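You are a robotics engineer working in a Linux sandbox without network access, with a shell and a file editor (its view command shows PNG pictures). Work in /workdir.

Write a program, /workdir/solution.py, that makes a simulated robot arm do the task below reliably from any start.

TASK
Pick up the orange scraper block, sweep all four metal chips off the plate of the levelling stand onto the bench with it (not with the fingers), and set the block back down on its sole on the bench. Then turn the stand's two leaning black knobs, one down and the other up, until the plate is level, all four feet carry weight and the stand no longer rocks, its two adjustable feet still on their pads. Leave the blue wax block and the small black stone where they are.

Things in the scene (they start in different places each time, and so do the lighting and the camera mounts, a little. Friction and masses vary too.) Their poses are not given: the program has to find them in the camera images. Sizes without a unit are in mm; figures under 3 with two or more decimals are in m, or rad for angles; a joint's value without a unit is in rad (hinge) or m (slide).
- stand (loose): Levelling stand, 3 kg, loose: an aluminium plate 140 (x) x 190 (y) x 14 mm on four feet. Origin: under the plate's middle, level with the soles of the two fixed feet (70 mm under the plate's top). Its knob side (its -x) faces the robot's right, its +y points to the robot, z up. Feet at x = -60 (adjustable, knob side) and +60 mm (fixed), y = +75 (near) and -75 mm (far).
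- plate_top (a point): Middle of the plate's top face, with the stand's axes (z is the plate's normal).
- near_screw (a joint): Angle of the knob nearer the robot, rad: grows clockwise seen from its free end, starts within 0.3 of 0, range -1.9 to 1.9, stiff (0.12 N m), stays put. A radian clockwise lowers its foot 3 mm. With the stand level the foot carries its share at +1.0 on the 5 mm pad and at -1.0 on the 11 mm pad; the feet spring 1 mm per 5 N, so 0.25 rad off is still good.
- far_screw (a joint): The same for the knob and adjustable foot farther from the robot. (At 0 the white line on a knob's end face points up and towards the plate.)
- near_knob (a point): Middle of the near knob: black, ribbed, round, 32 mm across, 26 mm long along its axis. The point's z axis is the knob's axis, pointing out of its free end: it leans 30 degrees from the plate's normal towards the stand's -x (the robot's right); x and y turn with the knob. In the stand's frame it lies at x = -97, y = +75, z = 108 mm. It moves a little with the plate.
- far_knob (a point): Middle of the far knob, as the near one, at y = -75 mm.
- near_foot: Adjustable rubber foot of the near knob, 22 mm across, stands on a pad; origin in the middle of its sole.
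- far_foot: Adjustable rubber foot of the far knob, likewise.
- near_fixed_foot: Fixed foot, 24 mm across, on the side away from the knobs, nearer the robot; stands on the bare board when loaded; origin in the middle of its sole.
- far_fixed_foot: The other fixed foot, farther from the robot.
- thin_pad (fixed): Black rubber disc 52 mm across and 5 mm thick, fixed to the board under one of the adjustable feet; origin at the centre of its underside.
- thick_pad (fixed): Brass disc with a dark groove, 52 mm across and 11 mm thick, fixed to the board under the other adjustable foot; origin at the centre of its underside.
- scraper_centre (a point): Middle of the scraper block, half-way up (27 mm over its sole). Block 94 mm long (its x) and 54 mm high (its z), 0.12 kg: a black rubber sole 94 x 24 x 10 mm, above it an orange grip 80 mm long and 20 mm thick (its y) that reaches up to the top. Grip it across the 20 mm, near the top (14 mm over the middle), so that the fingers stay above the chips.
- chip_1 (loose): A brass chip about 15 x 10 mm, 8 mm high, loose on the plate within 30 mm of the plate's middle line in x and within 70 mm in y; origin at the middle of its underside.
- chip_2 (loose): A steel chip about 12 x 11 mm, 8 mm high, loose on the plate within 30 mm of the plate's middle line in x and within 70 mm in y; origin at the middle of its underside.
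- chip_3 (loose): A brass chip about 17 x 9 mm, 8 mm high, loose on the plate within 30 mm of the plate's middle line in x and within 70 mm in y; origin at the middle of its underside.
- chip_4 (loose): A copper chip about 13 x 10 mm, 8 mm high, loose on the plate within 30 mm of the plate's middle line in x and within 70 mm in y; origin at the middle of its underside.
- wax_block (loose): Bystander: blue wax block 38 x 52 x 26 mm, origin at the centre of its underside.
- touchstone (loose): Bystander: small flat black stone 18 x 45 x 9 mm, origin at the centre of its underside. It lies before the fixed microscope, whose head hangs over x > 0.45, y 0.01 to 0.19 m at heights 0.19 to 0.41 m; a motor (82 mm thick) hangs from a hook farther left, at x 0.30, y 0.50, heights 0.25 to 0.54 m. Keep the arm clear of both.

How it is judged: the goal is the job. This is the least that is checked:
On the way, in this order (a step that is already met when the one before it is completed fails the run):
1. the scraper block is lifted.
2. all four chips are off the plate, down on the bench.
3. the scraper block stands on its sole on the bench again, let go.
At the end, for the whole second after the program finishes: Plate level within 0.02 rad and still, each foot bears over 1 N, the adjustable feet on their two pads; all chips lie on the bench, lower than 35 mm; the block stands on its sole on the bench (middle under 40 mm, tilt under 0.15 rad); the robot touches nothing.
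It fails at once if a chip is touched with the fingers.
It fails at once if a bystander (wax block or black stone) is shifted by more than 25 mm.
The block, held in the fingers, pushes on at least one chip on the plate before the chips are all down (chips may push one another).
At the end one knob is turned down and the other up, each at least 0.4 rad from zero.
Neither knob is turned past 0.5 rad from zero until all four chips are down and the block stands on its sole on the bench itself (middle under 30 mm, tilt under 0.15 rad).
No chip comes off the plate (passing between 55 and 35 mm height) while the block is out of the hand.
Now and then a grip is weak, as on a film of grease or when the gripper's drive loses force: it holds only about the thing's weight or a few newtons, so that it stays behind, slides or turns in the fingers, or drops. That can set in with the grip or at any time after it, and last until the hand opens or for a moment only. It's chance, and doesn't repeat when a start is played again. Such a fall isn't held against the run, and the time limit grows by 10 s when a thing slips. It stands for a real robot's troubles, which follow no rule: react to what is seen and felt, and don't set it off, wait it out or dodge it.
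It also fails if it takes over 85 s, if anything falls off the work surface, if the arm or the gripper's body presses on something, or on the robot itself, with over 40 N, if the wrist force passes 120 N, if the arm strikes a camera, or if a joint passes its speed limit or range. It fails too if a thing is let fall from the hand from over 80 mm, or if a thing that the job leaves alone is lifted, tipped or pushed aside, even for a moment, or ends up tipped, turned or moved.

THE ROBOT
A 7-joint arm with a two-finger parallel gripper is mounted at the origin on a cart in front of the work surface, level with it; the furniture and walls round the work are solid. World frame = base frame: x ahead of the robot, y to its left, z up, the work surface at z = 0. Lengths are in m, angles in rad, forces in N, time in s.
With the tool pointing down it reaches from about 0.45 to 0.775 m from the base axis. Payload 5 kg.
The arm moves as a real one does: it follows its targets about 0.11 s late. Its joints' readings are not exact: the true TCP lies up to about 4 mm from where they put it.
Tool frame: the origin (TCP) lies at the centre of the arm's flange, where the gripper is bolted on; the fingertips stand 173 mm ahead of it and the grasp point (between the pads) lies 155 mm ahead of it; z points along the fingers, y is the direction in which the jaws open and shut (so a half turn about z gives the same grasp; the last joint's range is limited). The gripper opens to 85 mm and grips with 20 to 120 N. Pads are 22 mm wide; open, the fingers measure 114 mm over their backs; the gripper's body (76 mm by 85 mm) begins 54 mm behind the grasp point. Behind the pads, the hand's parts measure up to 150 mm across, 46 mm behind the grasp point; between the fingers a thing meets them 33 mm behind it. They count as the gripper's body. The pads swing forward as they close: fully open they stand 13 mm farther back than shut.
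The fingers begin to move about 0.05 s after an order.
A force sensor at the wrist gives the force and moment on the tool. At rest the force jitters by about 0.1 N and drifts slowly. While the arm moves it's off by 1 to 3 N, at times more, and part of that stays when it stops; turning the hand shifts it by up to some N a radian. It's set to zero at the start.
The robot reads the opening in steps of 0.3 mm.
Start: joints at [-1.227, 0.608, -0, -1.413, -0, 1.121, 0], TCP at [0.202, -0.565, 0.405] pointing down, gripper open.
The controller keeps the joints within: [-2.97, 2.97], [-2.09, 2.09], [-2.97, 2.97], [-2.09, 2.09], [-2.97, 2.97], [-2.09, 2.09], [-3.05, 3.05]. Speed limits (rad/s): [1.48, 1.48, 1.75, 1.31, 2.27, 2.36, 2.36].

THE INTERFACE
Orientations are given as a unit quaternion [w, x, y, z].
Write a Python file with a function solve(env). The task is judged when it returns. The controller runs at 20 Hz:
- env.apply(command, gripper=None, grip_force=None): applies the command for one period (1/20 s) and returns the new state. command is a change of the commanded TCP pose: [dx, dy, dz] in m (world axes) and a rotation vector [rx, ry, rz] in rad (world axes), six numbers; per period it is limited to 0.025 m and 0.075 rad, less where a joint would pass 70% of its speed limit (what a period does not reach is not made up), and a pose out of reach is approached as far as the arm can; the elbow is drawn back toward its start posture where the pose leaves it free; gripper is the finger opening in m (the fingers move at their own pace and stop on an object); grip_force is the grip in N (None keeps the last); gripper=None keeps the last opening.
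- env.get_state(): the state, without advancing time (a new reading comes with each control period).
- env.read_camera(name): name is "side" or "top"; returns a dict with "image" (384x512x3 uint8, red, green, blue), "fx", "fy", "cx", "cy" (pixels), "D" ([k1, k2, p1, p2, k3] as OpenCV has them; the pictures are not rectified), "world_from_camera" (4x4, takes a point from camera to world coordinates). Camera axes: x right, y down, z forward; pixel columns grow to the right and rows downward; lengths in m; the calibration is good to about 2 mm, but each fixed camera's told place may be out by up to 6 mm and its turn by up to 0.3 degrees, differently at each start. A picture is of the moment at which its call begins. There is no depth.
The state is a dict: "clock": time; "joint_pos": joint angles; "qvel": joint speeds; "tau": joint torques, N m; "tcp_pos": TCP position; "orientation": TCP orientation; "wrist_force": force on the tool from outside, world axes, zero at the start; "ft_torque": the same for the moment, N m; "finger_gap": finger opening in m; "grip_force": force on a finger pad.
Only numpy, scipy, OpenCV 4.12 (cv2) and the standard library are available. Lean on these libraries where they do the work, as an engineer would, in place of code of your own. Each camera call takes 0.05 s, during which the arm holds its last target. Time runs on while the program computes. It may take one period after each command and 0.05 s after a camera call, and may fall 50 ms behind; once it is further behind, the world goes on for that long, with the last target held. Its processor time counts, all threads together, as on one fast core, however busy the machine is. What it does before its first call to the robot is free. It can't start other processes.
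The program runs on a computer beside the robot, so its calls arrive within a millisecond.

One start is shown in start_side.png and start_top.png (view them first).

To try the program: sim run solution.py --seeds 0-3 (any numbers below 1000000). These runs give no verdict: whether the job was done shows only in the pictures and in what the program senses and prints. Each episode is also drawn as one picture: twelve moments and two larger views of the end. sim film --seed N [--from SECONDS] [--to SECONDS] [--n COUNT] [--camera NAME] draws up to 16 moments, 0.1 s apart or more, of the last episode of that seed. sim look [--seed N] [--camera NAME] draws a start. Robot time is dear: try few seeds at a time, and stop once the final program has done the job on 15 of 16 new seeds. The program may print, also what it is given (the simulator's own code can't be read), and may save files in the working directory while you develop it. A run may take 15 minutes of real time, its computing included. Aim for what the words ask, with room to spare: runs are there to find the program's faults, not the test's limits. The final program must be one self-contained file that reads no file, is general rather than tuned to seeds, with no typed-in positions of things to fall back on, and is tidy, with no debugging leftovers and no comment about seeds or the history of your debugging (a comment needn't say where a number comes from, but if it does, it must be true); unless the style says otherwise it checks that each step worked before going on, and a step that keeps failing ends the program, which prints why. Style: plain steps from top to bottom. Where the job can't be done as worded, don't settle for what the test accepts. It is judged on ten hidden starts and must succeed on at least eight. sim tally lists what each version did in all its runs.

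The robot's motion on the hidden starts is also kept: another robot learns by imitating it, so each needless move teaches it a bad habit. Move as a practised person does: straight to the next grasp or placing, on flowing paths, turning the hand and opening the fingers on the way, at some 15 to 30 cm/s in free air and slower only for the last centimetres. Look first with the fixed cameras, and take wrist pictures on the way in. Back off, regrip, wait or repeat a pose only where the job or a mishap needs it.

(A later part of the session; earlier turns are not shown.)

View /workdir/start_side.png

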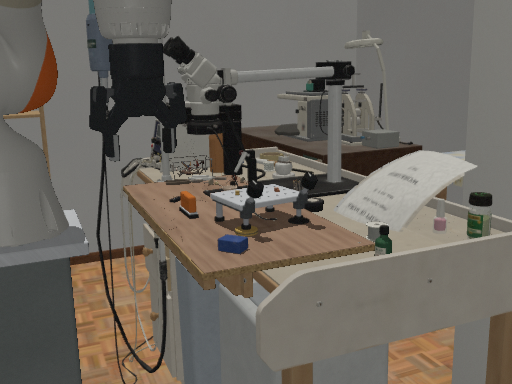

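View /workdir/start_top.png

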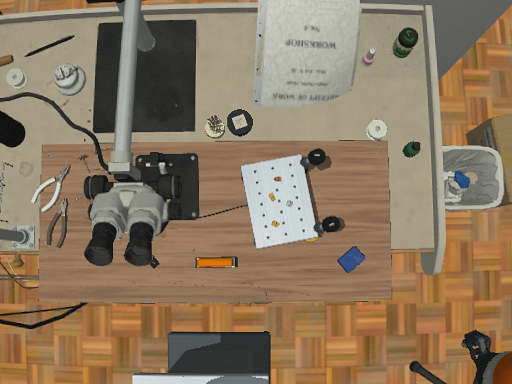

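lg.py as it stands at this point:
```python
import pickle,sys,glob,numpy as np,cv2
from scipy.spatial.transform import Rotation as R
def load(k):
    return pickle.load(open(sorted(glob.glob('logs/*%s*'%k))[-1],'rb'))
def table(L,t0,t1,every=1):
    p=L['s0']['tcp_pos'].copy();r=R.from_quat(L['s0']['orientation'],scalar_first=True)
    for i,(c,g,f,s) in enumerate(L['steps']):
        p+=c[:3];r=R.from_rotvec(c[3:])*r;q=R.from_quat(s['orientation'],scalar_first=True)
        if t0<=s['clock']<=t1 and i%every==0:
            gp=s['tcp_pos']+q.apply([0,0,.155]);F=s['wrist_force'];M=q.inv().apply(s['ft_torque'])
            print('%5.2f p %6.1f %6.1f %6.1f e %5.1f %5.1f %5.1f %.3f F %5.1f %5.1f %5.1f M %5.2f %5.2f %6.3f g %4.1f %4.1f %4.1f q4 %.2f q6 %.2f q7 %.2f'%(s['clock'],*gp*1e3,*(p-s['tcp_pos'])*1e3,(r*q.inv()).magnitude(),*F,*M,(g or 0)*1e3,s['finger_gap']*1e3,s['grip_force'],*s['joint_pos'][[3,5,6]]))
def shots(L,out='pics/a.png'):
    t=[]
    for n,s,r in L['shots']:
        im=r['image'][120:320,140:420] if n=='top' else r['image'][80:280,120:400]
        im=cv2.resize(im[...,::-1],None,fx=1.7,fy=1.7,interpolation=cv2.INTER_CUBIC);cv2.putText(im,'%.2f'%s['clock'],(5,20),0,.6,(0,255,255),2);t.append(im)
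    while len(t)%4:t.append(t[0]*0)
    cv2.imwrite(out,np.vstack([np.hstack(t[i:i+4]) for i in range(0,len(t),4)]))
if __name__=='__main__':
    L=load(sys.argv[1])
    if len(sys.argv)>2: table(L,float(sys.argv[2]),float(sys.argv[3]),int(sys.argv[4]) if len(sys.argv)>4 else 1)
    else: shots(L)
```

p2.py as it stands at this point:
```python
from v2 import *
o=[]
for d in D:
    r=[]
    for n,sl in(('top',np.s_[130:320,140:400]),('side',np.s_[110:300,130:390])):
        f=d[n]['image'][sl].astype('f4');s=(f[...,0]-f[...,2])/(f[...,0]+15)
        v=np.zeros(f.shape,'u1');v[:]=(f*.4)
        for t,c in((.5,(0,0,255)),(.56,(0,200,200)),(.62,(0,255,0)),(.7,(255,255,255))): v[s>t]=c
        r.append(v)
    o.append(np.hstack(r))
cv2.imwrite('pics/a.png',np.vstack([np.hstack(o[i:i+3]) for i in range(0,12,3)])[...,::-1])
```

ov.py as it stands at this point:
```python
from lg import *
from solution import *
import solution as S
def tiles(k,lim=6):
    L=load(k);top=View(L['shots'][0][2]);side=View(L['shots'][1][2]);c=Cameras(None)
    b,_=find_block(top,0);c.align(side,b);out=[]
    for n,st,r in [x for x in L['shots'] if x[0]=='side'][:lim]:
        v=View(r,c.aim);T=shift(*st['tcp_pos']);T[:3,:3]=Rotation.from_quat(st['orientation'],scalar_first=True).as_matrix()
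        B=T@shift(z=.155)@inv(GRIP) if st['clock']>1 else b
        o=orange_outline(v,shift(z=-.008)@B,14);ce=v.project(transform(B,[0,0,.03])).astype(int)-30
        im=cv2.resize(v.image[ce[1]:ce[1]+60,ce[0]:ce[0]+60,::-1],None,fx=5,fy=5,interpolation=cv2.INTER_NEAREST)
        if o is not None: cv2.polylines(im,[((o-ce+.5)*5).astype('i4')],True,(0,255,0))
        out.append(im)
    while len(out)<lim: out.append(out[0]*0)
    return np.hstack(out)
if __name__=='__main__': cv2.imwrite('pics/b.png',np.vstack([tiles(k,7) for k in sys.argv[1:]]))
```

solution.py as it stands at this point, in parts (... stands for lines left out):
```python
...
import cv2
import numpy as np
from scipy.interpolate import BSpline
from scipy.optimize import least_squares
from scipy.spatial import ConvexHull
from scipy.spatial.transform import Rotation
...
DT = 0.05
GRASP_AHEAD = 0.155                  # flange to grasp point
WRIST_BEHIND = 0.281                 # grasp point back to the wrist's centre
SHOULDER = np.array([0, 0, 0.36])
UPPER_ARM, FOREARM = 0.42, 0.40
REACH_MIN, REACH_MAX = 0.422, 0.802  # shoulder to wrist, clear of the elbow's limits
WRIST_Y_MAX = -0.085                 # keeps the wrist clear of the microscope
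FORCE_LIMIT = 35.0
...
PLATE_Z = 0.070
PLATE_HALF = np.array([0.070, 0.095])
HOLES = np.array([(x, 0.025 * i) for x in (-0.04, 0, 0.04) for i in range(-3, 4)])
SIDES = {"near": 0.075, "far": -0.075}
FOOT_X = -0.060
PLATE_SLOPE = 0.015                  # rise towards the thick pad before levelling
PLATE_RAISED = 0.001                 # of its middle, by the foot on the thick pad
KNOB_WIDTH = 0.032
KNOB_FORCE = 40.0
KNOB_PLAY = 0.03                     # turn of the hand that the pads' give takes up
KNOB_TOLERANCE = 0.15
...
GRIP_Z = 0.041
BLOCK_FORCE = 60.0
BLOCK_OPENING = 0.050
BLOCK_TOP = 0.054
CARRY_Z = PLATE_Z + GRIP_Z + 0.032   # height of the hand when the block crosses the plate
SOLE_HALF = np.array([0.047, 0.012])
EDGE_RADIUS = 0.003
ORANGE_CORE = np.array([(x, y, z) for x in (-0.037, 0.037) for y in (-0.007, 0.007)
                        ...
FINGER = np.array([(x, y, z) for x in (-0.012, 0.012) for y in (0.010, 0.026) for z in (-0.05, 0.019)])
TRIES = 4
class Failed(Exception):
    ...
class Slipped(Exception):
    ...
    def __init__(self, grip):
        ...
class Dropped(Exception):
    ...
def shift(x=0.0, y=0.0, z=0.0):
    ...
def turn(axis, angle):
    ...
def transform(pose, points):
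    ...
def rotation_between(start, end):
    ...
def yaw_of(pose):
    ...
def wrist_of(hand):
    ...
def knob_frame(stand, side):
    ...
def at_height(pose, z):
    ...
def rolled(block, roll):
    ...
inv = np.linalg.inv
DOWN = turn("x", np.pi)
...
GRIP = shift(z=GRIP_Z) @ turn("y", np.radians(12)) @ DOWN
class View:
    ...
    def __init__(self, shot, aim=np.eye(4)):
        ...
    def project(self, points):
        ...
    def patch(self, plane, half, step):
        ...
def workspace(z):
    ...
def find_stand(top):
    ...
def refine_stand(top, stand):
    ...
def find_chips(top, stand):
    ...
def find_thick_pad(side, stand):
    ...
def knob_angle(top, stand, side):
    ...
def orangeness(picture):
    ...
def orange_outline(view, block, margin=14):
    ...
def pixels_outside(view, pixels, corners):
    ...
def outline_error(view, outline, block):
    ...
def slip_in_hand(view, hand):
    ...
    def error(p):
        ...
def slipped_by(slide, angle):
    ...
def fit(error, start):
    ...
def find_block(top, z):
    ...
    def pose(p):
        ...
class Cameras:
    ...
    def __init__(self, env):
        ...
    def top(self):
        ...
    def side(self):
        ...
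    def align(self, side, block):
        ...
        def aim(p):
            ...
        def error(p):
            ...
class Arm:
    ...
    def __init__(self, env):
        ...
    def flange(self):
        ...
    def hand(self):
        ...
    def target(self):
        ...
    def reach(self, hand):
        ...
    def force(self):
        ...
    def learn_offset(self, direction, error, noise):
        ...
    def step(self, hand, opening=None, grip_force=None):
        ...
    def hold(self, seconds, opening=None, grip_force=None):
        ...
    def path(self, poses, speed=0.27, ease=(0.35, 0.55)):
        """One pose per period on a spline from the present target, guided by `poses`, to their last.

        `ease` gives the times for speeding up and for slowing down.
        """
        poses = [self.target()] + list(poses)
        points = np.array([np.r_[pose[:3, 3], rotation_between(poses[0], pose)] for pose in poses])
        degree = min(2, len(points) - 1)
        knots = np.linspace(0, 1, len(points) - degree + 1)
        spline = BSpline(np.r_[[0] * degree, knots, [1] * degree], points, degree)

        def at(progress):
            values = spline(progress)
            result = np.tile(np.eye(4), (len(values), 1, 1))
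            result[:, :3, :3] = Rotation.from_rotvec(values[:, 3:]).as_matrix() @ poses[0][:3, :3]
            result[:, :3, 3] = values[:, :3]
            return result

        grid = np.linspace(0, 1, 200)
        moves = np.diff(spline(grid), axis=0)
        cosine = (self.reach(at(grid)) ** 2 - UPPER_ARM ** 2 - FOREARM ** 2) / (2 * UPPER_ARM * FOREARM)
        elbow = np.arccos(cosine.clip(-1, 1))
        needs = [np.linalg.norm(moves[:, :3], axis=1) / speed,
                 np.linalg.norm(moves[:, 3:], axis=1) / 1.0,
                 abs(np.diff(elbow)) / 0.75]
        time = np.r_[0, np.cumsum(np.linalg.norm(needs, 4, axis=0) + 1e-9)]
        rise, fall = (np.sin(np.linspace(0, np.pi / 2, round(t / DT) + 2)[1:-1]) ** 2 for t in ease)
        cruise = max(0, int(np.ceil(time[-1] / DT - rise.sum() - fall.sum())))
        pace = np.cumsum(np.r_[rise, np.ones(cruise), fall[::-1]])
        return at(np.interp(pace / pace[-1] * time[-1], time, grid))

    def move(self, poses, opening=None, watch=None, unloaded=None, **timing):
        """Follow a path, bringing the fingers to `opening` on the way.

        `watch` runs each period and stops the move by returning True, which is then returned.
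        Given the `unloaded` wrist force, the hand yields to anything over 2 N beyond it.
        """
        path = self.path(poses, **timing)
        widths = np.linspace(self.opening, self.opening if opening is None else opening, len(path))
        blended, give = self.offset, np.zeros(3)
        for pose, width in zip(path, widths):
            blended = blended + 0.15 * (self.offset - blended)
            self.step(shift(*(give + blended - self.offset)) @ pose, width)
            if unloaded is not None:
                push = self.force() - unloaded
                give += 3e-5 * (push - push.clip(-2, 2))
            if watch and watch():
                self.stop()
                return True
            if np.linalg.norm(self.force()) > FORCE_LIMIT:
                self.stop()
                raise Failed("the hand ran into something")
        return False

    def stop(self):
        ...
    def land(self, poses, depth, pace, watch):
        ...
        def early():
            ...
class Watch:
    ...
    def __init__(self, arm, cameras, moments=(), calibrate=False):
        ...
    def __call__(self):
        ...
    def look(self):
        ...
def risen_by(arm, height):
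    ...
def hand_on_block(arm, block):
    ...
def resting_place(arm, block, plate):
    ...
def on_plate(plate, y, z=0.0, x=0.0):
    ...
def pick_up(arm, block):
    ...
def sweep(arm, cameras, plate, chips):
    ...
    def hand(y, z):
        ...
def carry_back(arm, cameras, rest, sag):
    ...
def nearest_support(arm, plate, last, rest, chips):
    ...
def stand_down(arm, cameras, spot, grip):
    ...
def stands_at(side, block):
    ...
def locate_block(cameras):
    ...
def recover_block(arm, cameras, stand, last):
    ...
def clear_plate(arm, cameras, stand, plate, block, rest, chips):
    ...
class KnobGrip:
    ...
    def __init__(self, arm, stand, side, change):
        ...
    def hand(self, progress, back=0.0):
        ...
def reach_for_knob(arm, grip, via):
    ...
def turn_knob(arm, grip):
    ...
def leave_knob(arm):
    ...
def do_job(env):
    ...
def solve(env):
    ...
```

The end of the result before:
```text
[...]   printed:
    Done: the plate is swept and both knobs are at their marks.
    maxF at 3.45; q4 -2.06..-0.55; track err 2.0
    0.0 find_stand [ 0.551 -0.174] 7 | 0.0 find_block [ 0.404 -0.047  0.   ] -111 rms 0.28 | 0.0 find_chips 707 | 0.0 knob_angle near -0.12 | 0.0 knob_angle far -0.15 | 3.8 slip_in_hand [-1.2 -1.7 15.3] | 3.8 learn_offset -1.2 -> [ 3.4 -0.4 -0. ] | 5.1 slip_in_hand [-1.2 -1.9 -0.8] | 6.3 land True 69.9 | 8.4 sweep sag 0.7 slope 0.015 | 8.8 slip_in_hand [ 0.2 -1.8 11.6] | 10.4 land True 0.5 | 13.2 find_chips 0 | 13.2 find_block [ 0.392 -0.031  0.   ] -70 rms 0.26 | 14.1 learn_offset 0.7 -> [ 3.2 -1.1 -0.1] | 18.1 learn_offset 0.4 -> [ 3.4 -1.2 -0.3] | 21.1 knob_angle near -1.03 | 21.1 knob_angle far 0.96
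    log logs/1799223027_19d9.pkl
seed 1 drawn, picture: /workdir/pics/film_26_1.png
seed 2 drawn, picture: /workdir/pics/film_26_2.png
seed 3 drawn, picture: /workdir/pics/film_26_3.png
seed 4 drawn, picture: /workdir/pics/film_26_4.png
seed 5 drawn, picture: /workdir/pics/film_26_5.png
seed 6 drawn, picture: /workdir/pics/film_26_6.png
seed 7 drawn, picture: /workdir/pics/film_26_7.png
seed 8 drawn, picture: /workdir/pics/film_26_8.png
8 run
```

```bash
cd /workdir; cat > ends.py <<'E'
from lg import *
from solution import *
t=[]
for k in sys.argv[1:]:
    L=load(k);v=View([x for x in L['shots'] if x[0]=='top'][-1][2])
    im=v.patch(shift(.5,-.15,0)@turn('z',-np.pi/2)@turn('x',np.pi),(.29,.21),.00125)[0].clip(0,255).astype('u1')[...,::-1].copy();cv2.putText(im,k,(5,20),0,.7,(0,255,255),2);t.append(im)
while len(t)%4:t.append(t[0]*0)
cv2.imwrite('pics/a.png',np.vstack([np.hstack(t[i:i+4]) for i in range(0,len(t),4)]))
E
python3 ends.py ac49 9c35 cc81 d9ce 2069 a96f 013c 19d9 9edb 29a8 7de3 fc3a
cat > plots.py <<'E'
from lg import *
rows=[]
for k in sys.argv[1:]:
    L=load(k);S=[x[3] for x in L['steps']];im=np.full((220,1800,3),255,'u1');T=np.array([s['clock'] for s in S]);sc=1790/max(T[-1],22)
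    F=np.array([s['wrist_force'] for s in S]);gp=np.array([s['tcp_pos']+R.from_quat(s['orientation'],scalar_first=True).apply([0,0,.155]) for s in S])
    V=np.r_[0,np.linalg.norm(np.diff(gp,axis=0),axis=1)/np.diff(T)]
    for y in(-10,0,10): cv2.line(im,(0,140-y*5),(1800,140-y*5),(210,210,210))
    for tt in range(int(T[-1])+1): cv2.putText(im,str(tt),(int(tt*sc),215),0,.4,(0,0,0))
    for Y,c in((F[:,0],(0,0,255)),(F[:,1],(0,160,0)),(F[:,2],(255,0,0)),(V*80,(0,0,0))): cv2.polylines(im,[np.c_[T*sc,140-Y*5].astype('i4')],False,c)
    cv2.putText(im,k,(5,20),0,.6,(0,0,0));rows.append(im)
cv2.imwrite('pics/b.png',np.vstack(rows))
E
python3 plots.py ac49 9c35 cc81 d9ce 2069 013c
```

View /workdir/pics/a.png

View /workdir/pics/b.png

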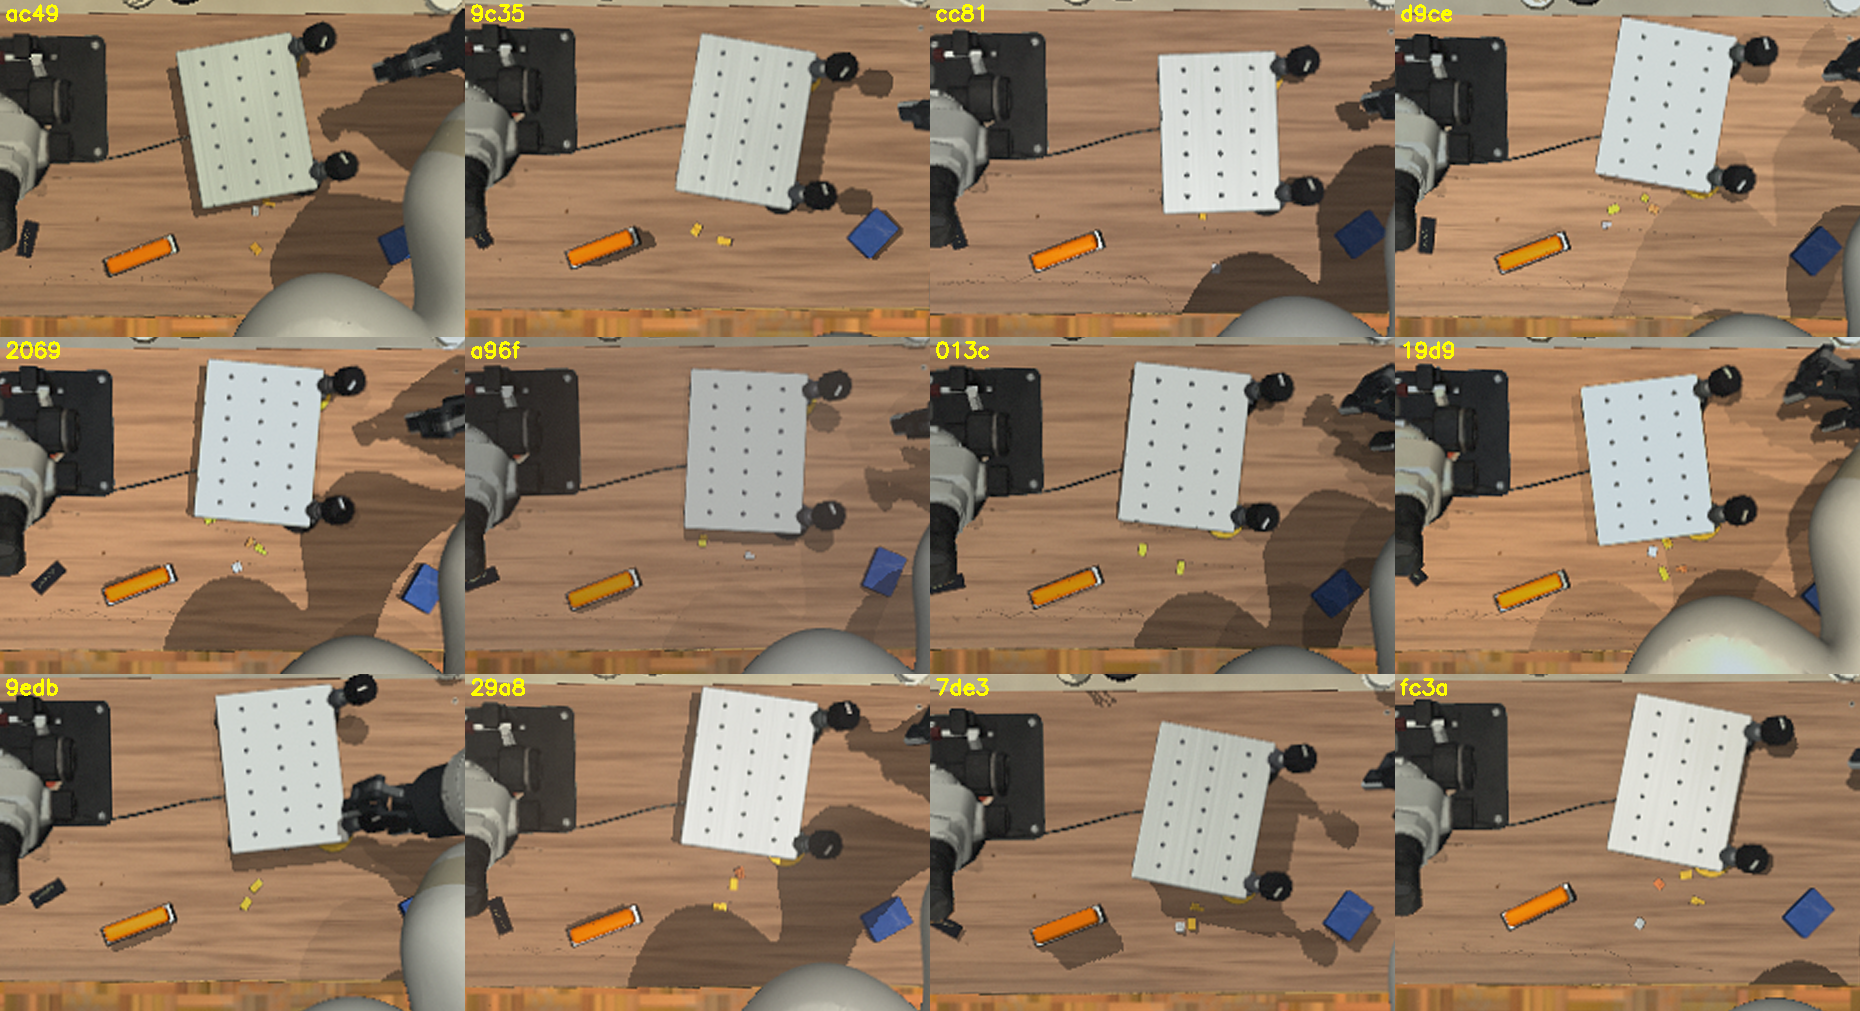

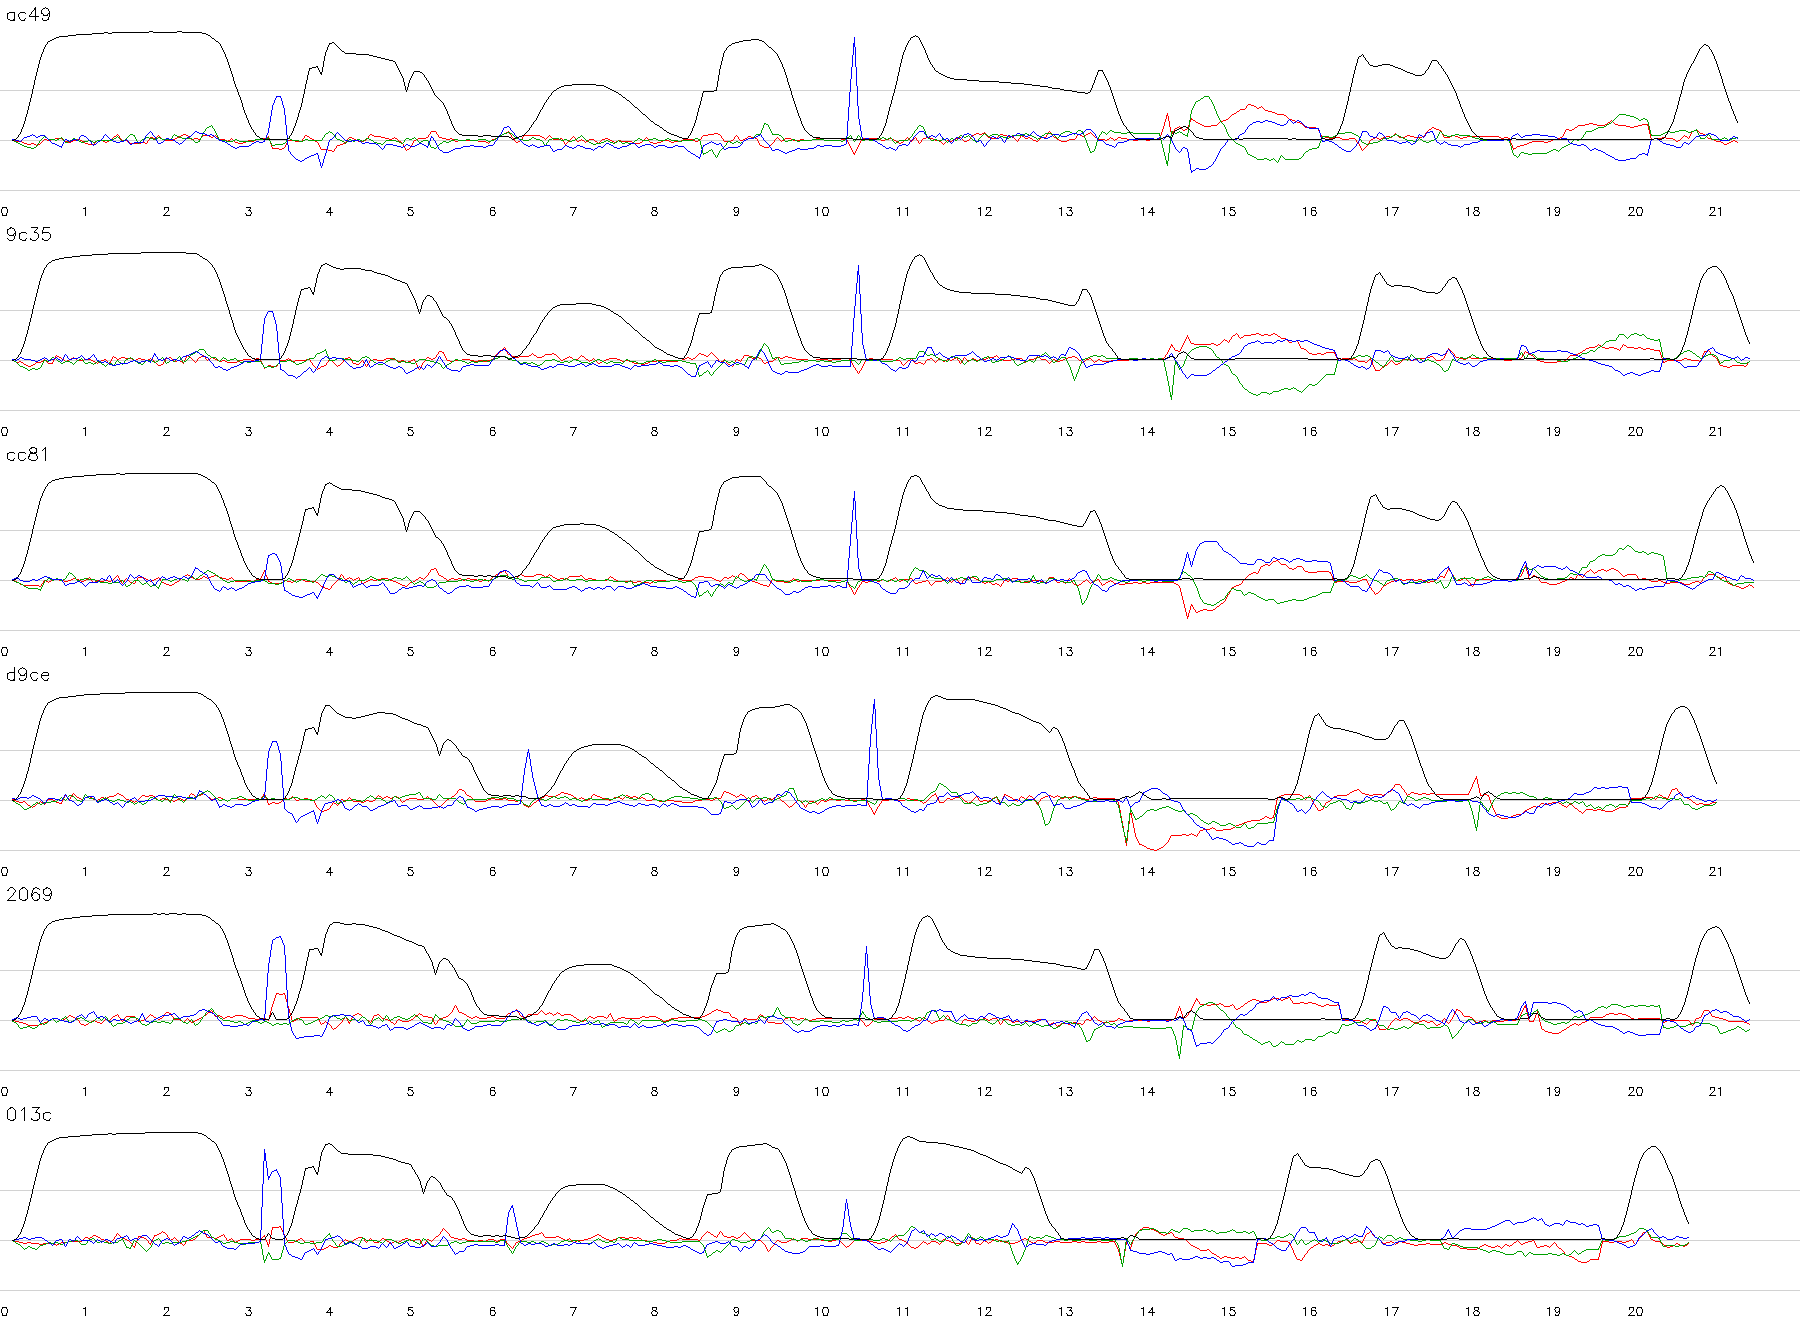

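```bash
cd /workdir; sed -i 's|axis=1) / 1.0,|axis=1) / 1.15,|; s/give += 3e-5/give += 5e-5/' solution.py
cat > fault.sh <<'E'
# fault.sh seed t0 t1 opening : override the closing order between t0 and t1 (until the program opens the hand)
cat solution.py logtail.py > f_$1.py
cat >> f_$1.py <<F
_over=[False]
def FAULT(t,c,g,f,L):
    if $2<=t<$3 and not _over[0]:
        if g==0: return c,$4,f
        if t>$2+.3: _over[0]=True
    return c,g,f
F
sim run f_$1.py --seeds $1
E
(sh fault.sh 2 3.0 9 0.0215 > o1 & sh fault.sh 3 4.9 5.3 0.023 > o2 & sh fault.sh 4 9.35 9.7 0.023 > o3 & sh fault.sh 5 7.0 12 0.0215 > o4; wait); cat o1 o2 o3 o4
cat > mv.py <<'E'
from lg import *
from solution import *
for k in sys.argv[1:]:
    L=load(k);T=[View(x[2]) for x in L['shots'] if x[0]=='top'];a=find_stand(T[0]);b=refine_stand(T[-1],a);d=inv(a)@b;print(k,(d[:2,3]*1e3).round(1),round(yaw_of(d),3))
E
python3 mv.py ac49 d9ce a96f 013c 19d9 29a8
```

```text
seed 2: ran (26.1 s)
  peaks (forces smoothed over 0.04 s; joint_speed as a share of its limit): {'wrist_N': 15.06, 'joint_speed': 0.62}
  printed:
    The block is slipping: standing it down to grip it again.
    Done: the plate is swept and both knobs are at their marks.
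    maxF at 14.20; q4 -2.07..-0.75; track err 1.9
    0.0 find_stand [ 0.55  -0.208] -9 | 0.0 find_block [ 0.394 -0.063  0.   ] -80 rms 0.31 | 0.0 find_chips 824 | 0.0 knob_angle near -0.23 | 0.0 knob_angle far -0.06 | 3.7 slip_in_hand [  0.2 -22.9   7.2] | 6.0 land False 19.2 | 7.4 slip_in_hand [-0.7 -0.5 20.6] | 7.4 learn_offset -0.7 -> [-1.1  0.1 -0. ] | 8.7 slip_in_hand [-0.5 -0.4  5.6] | 9.9 land True 73.0 | 12.0 sweep sag 1.3 slope -0.015 | 12.3 slip_in_hand [-0.5 -0.  43.3] | 14.2 land True 0.1 | 17.1 find_chips 0 | 17.1 find_block [ 0.4   -0.033  0.   ] -70 rms 0.28 | 17.9 learn_offset 3.3 -> [-0.4 -3.5 -0.4] | 22.1 learn_offset -0.6 -> [ 0.  -3.2 -0.1] | 24.8 knob_angle near 0.98 | 24.8 knob_angle far -0.97
    log logs/1799223127_9c35.pkl
seed 2 drawn, picture: /workdir/pics/film_27_2.png
1 run
seed 3: ran (21.7 s)
  peaks (forces smoothed over 0.04 s; joint_speed as a share of its limit): {'wrist_N': 68.87, 'joint_speed': 0.63}
  printed:
    Done: the plate is swept and both knobs are at their marks.
    maxF at 9.80; q4 -2.07..-0.52; track err 2.0
    0.0 find_stand [ 0.538 -0.218] 2 | 0.0 find_block [ 0.417 -0.062  0.   ] -81 rms 0.25 | 0.0 find_chips 704 | 0.0 knob_angle near 0.00 | 0.0 knob_angle far -0.05 | 3.8 slip_in_hand [ -3.8  -0.7 -14.1] | 3.8 learn_offset -3.8 -> [ 4.7  0.6 -0. ] | 4.8 slip_in_hand [-1.4 -0.6 -7.6] | 5.5 land True 90.9 | 7.5 sweep sag 18.5 slope -0.015 | 8.9 land True 22.6 | 9.8 land True 21.9 | 12.8 find_chips 0 | 12.8 find_block [ 0.374 -0.001  0.   ] -68 rms 0.26 | 13.7 learn_offset -0.9 -> [4.5 1.6 0.1] | 17.6 learn_offset -1.4 -> [5.5 2.5 0.6] | 20.4 knob_angle near 1.05 | 20.4 knob_angle far -1.02
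    log logs/1799223120_cc81.pkl
seed 3 drawn, picture: /workdir/pics/film_29_3.png
1 run
seed 4: ran (14.2 s)
  peaks (forces smoothed over 0.04 s; joint_speed as a share of its limit): {'wrist_N': 11.73, 'joint_speed': 0.54}
  printed:
    The block is out of the hand: looking for it.
    Stopped: the block has fallen over
    maxF at 3.40; q4 -2.04..-1.01; track err 1.4
    0.0 find_stand [ 0.573 -0.196] -10 | 0.0 find_block [ 0.39  -0.046  0.   ] -65 rms 0.30 | 0.0 find_chips 710 | 0.0 knob_angle near 0.01 | 0.0 knob_angle far -0.06 | 3.8 slip_in_hand [-4.1  0.1 37.3] | 3.8 learn_offset -4.1 -> [ 5.9  1.7 -0. ] | 5.2 slip_in_hand [-1.1 -2.3 10.3] | 6.5 land True 70.1 | 8.6 sweep sag 0.8 slope 0.015 | 8.8 slip_in_hand [-1.2 -1.7  6. ] | 12.8 find_block [ 0.373 -0.098  0.   ] -66 rms 2.67 | 12.8 find_block [ 0.374 -0.098  0.07 ] -66 rms 2.54
    log logs/1799223116_d9ce.pkl
seed 4 drawn, picture: /workdir/pics/film_30_4.png
1 run
seed 5: ran (25.5 s)
  peaks (forces smoothed over 0.04 s; joint_speed as a share of its limit): {'wrist_N': 18.99, 'joint_speed': 0.61}
  printed:
    The block is slipping: standing it down to grip it again.
    Done: the plate is swept and both knobs are at their marks.
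    maxF at 3.45; q4 -2.06..-0.66; track err 1.9
    0.0 find_stand [ 0.568 -0.181] -5 | 0.0 find_block [ 0.385 -0.04   0.   ] -90 rms 0.33 | 0.0 find_chips 667 | 0.0 knob_angle near -0.17 | 0.0 knob_angle far -0.10 | 3.8 slip_in_hand [-4.9 -0.9 10.1] | 3.8 learn_offset -4.9 -> [ 3.8  0.  -0.1] | 5.2 slip_in_hand [ 0.3 -1.3 -7. ] | 6.3 land True 73.6 | 8.5 sweep sag 1.8 slope -0.015 | 8.8 slip_in_hand [  2.6 -18.7  38.1] | 10.7 land True 87.6 | 12.1 slip_in_hand [-1.5  0.6 35.9] | 13.8 land True 0.7 | 16.7 find_chips 0 | 16.7 find_block [ 0.398 -0.029  0.   ] -70 rms 0.28 | 17.4 learn_offset 3.3 -> [ 4.  -3.9 -0.5] | 21.5 learn_offset -2.8 -> [ 6.  -2.4  0.5] | 24.1 knob_angle near 1.00 | 24.1 knob_angle far -0.96
    log logs/1799223124_2069.pkl
seed 5 drawn, picture: /workdir/pics/film_28_5.png
1 run
ac49 [ 0.2 -0.6] -0.009
d9ce [-0.1 -0. ] -0.001
a96f [ 0.3 -0.6] -0.002
013c [1.  1.5] 0.001
19d9 [1.1 1.5] 0.001
29a8 [0.6 1.1] 0.004
```

```bash
cd /workdir; python3 lg.py 1799223120_cc81; python3 lg.py 1799223120_cc81 4.8 10.1 2; sim film --seed 4 --from 9.2 --to 12.8 --n 12
```

View /workdir/pics/a.png

View /workdir/pics/film_30_4.png

```text
 4.80 p  556.4 -153.6  144.7 e  16.7 -11.5  -0.4 0.003 F  -0.1   0.0  -2.7 M -0.02  0.29 -0.006 g  0.0 19.2 58.5 q4 -1.51 q6 0.96 q7 1.09
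 4.95 p  577.5 -168.1  144.1 e  11.2  -7.6  -0.3 0.000 F  -1.0   0.0  -1.4 M -0.03  0.29  0.005 g  0.0 19.2 58.5 q4 -1.42 q6 1.01 q7 1.09
 5.05 p  588.9 -175.8  143.7 e  14.7 -10.1  -1.0 0.000 F  -0.4  -0.1  -0.4 M -0.05  0.21 -0.008 g 23.0 22.7  0.0 q4 -1.37 q6 1.03 q7 1.09
 5.15 p  602.9 -185.4  142.7 e  13.7  -9.4  -1.8 0.000 F   0.4  -0.4  -0.3 M  0.01  0.25  0.002 g 23.0 23.0  0.0 q4 -1.31 q6 1.06 q7 1.09
 5.25 p  615.7 -194.1  140.7 e  10.5  -7.3  -4.6 0.000 F   0.7  -1.2   0.6 M -0.01  0.18  0.009 g 23.0 23.0  0.8 q4 -1.25 q6 1.09 q7 1.09
 5.35 p  624.2 -199.8  135.0 e   2.2  -1.6 -10.4 0.001 F   4.3   2.0  12.4 M  0.50 -0.92  0.064 g  0.0 23.0 10.8 q4 -1.21 q6 1.10 q7 1.08
 5.45 p  626.5 -201.1  131.9 e   0.3   0.1  -0.2 0.003 F   0.3   0.1  47.0 M -0.74 -2.08  0.313 g  0.0 20.6 66.5 q4 -1.20 q6 1.10 q7 1.08
 5.55 p  626.5 -200.6  133.0 e  -0.3  -0.4   1.0 0.001 F  -2.0   3.2  28.7 M -1.22 -1.95  0.207 g  0.0 20.2 63.5 q4 -1.20 q6 1.10 q7 1.08
 5.65 p  625.9 -200.7  134.8 e  -2.7  -0.5   2.6 0.001 F   1.2   4.5   8.4 M -0.10 -1.19  0.161 g  0.0 19.9 56.9 q4 -1.20 q6 1.10 q7 1.08
 5.75 p  623.0 -201.1  137.1 e  -6.4  -0.3   0.8 0.001 F   2.5   0.8   3.9 M  0.34 -0.12  0.031 g  0.0 19.9 54.9 q4 -1.21 q6 1.10 q7 1.08
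 5.85 p  616.4 -201.3  137.9 e -10.2  -0.4  -0.1 0.001 F   2.3  -0.0   1.4 M  0.43  0.13  0.027 g  0.0 19.9 54.4 q4 -1.23 q6 1.09 q7 1.08
 5.95 p  606.2 -201.7  137.8 e -13.1  -0.4  -0.2 0.001 F   2.2   0.0   0.8 M  0.36  0.15  0.008 g  0.0 19.9 54.4 q4 -1.27 q6 1.07 q7 1.07
 6.05 p  593.6 -202.2  137.7 e -14.3  -0.4  -0.3 0.000 F   1.1  -0.5   1.2 M  0.29  0.15  0.016 g  0.0 19.9 54.4 q4 -1.32 q6 1.05 q7 1.06
 6.15 p  580.0 -202.7  137.5 e -14.6  -0.4  -0.3 0.000 F   1.2  -0.4   0.6 M  0.33  0.15  0.012 g  0.0 19.9 54.5 q4 -1.37 q6 1.03 q7 1.04
 6.25 p  566.2 -203.2  137.3 e -14.7  -0.4  -0.3 0.000 F   1.0   0.3   0.8 M  0.30  0.15  0.035 g  0.0 19.9 54.5 q4 -1.41 q6 1.01 q7 1.03
 6.35 p  552.2 -203.6  137.1 e -14.8  -0.4  -0.3 0.000 F   1.3   0.8   0.3 M  0.36  0.14  0.020 g  0.0 19.9 54.5 q4 -1.46 q6 0.99 q7 1.02
 6.45 p  538.2 -204.1  136.9 e -14.7  -0.4  -0.3 0.000 F   1.3  -0.4   0.2 M  0.28  0.17  0.010 g  0.0 19.9 54.4 q4 -1.50 q6 0.97 q7 1.00
 6.55 p  524.3 -204.6  136.6 e -14.3  -0.4  -0.3 0.000 F   0.6   0.1  -0.4 M  0.25  0.19  0.021 g  0.0 19.9 54.4 q4 -1.55 q6 0.95 q7 0.99
 6.65 p  510.8 -205.0  136.4 e -13.4  -0.4  -0.2 0.000 F   0.9   0.5  -0.6 M  0.19  0.23  0.010 g  0.0 19.9 54.4 q4 -1.59 q6 0.94 q7 0.97
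 6.75 p  498.3 -205.4  136.2 e -12.1  -0.3  -0.2 0.000 F   1.2   0.5  -0.1 M  0.18  0.22 -0.002 g  0.0 19.9 54.4 q4 -1.62 q6 0.92 q7 0.96
 6.85 p  487.0 -205.8  136.0 e -10.5  -0.3  -0.2 0.000 F   0.3  -0.1  -0.9 M  0.17  0.23  0.033 g  0.0 19.9 54.4 q4 -1.66 q6 0.91 q7 0.95
 6.95 p  477.2 -206.1  135.9 e  -8.8  -0.2  -0.2 0.000 F   0.2   0.1  -1.0 M  0.13  0.23 -0.001 g  0.0 19.9 54.4 q4 -1.68 q6 0.89 q7 0.93
 7.05 p  469.2 -206.4  135.8 e  -7.0  -0.2  -0.1 0.000 F   2.5  -0.1   4.6 M  0.64  0.07  0.004 g  0.0 19.9 54.6 q4 -1.71 q6 0.89 q7 0.92
 7.15 p  463.2 -206.8  136.0 e  -5.3  -0.0  -0.0 0.001 F   3.0  -1.3  13.4 M  0.42 -0.12  0.003 g  0.0 19.2 57.3 q4 -1.72 q6 0.88 q7 0.92
 7.25 p  458.5 -206.8  136.5 e  -3.5  -0.0   0.7 0.000 F  -0.2   0.4   7.8 M -0.13 -0.22  0.073 g  0.0 19.2 57.1 q4 -1.74 q6 0.87 q7 0.91
 7.35 p  455.2 -206.8  137.0 e  -2.0  -0.1   0.4 0.000 F  -1.7  -0.4  -0.6 M -0.35  0.27 -0.018 g  0.0 18.8 56.4 q4 -1.74 q6 0.87 q7 0.91
 7.45 p  453.5 -206.9  137.3 e  -0.9  -0.0   0.1 0.000 F  -0.2  -0.0  -1.2 M  0.01  0.27 -0.004 g  0.0 18.5 56.9 q4 -1.75 q6 0.87 q7 0.90
 7.55 p  452.7 -206.9  137.4 e  -0.3  -0.0   0.0 0.000 F   0.2  -0.3  -1.5 M  0.04  0.29  0.005 g  0.0 18.1 57.2 q4 -1.75 q6 0.87 q7 0.90
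 7.65 p  452.4 -206.9  137.6 e  -0.0  -0.0   2.2 0.000 F   0.1  -0.4  -2.0 M -0.01  0.32  0.001 g  0.0 18.1 57.3 q4 -1.75 q6 0.87 q7 0.90
 7.75 p  452.2 -206.3  140.2 e  -1.4   6.5   2.3 0.012 F   0.2  -2.2  -1.1 M  0.02  0.42 -0.005 g  0.0 18.1 57.3 q4 -1.75 q6 0.88 q7 0.90
 7.85 p  450.0 -198.6  141.9 e  -3.8  17.2  -0.4 0.031 F   0.1  -3.5  -0.6 M  0.02  0.44 -0.005 g  0.0 18.1 57.3 q4 -1.77 q6 0.87 q7 0.90
 7.95 p  445.0 -181.2  141.3 e  -5.3  23.5  -1.1 0.042 F  -0.2  -1.2  -0.6 M -0.00  0.38 -0.005 g  0.0 18.1 57.3 q4 -1.80 q6 0.86 q7 0.90
 8.05 p  438.5 -158.5  140.2 e  -5.8  25.2  -1.3 0.045 F   0.3  -1.0  -1.1 M  0.01  0.32 -0.002 g  0.0 18.1 57.3 q4 -1.84 q6 0.84 q7 0.90
 8.15 p  431.6 -134.3  138.8 e  -5.9  25.7  -1.5 0.046 F  -0.0  -0.5  -0.8 M  0.00  0.30 -0.003 g  0.0 18.1 57.3 q4 -1.89 q6 0.82 q7 0.90
 8.25 p  424.5 -109.8  137.2 e  -6.0  25.9  -2.6 0.046 F  -0.8   0.3  -1.1 M  0.01  0.30  0.002 g  0.0 18.1 57.3 q4 -1.93 q6 0.80 q7 0.91
 8.35 p  417.4  -85.3  134.3 e  -6.0  25.7  -5.1 0.046 F   0.5  -0.2  -0.3 M  0.00  0.30 -0.001 g  0.0 18.1 57.3 q4 -1.96 q6 0.77 q7 0.92
 8.45 p  410.4  -61.2  128.6 e  -5.6  23.7 -10.7 0.042 F   0.0   0.2   0.2 M  0.01  0.23  0.003 g  0.0 18.1 57.3 q4 -2.00 q6 0.74 q7 0.93
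 8.55 p  404.5  -40.9  116.5 e  -2.6   9.9 -20.0 0.018 F  -0.2   3.5   0.3 M  0.03  0.05  0.003 g  0.0 18.1 57.3 q4 -2.02 q6 0.70 q7 0.94
 8.65 p  402.0  -32.9   97.5 e  -0.6   1.7 -19.2 0.003 F  -0.1   1.7  -1.2 M  0.02  0.23 -0.009 g  0.0 18.1 57.3 q4 -2.04 q6 0.65 q7 0.94
 8.75 p  401.4  -31.4   80.1 e  -0.2   0.3 -13.3 0.000 F  -0.3   0.2  -3.1 M  0.00  0.32  0.005 g  0.0 18.1 57.3 q4 -2.04 q6 0.61 q7 0.93
 8.85 p  401.1  -31.2   68.4 e   0.0   0.0  -6.8 0.001 F  -0.3  -0.0  -2.8 M  0.03  0.33 -0.007 g  0.0 18.1 57.3 q4 -2.04 q6 0.59 q7 0.93
 8.95 p  401.6  -31.6   63.6 e  -0.2   0.3   1.4 0.000 F  -0.6 -10.2  35.1 M -1.07  0.41 -0.064 g  0.0 18.1 71.9 q4 -2.04 q6 0.58 q7 0.93
 9.05 p  401.4  -31.4   64.3 e  -0.0   0.1   1.6 0.000 F  -0.3   0.4  -1.7 M  0.01  0.26  0.000 g  0.0 18.1 65.8 q4 -2.04 q6 0.58 q7 0.92
 9.15 p  401.3  -31.2   66.1 e  -0.2   0.5   3.7 0.000 F   0.1  -0.5  -2.0 M  0.00  0.32  0.008 g  0.0 18.1 65.8 q4 -2.04 q6 0.58 q7 0.92
 9.25 p  400.9  -30.3   70.1 e  -1.2   3.5   6.0 0.000 F  -0.0  -0.9  -1.7 M  0.01  0.36  0.002 g  0.0 18.1 65.8 q4 -2.04 q6 0.59 q7 0.93
 9.35 p  399.5  -26.3   75.6 e  -2.7   7.5   4.3 0.000 F  -0.1  -1.0  -0.8 M  0.03  0.36 -0.010 g  0.0 18.1 65.8 q4 -2.05 q6 0.60 q7 0.93
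 9.45 p  397.1  -19.4   78.1 e  -2.2   5.7  -4.2 0.000 F  -0.6   0.1   0.9 M  0.01  0.23  0.005 g  0.0 18.1 65.8 q4 -2.06 q6 0.59 q7 0.95
 9.55 p  395.3  -14.6   73.7 e  -0.8   2.0  -6.5 0.000 F  -0.4   0.2  -0.9 M  0.02  0.25 -0.003 g  0.0 18.1 65.8 q4 -2.06 q6 0.58 q7 0.95
 9.65 p  394.6  -12.9   67.7 e  -0.2   0.5  -4.8 0.000 F  -0.4  -0.1  -1.8 M -0.01  0.29  0.004 g  0.0 18.1 65.8 q4 -2.07 q6 0.56 q7 0.95
 9.75 p  394.4  -12.5   63.5 e  -0.1   0.1  -2.6 0.000 F  -0.7  -8.6  35.5 M -0.85  0.11  0.010 g  0.0 18.1 71.9 q4 -2.07 q6 0.55 q7 0.95
 9.85 p  394.8  -12.6   63.2 e  -0.3   0.1   0.3 0.000 F  -3.8  -5.1  43.3 M -1.34 -1.09  0.066 g 50.0 18.1 73.3 q4 -2.06 q6 0.55 q7 0.95
 9.95 p  394.5  -12.5   63.4 e  -0.0  -0.0   0.1 0.000 F  -0.3  -0.2  -0.1 M -0.02  0.24 -0.003 g 50.0 31.4  0.1 q4 -2.07 q6 0.55 q7 0.95
10.05 p  394.5  -12.5   63.5 e  -0.0   0.0   0.5 0.000 F  -0.1  -0.1  -0.3 M  0.01  0.22 -0.003 g 50.0 46.4  0.0 q4 -2.07 q6 0.55 q7 0.95
picture: /workdir/pics/part_0_4.png
```

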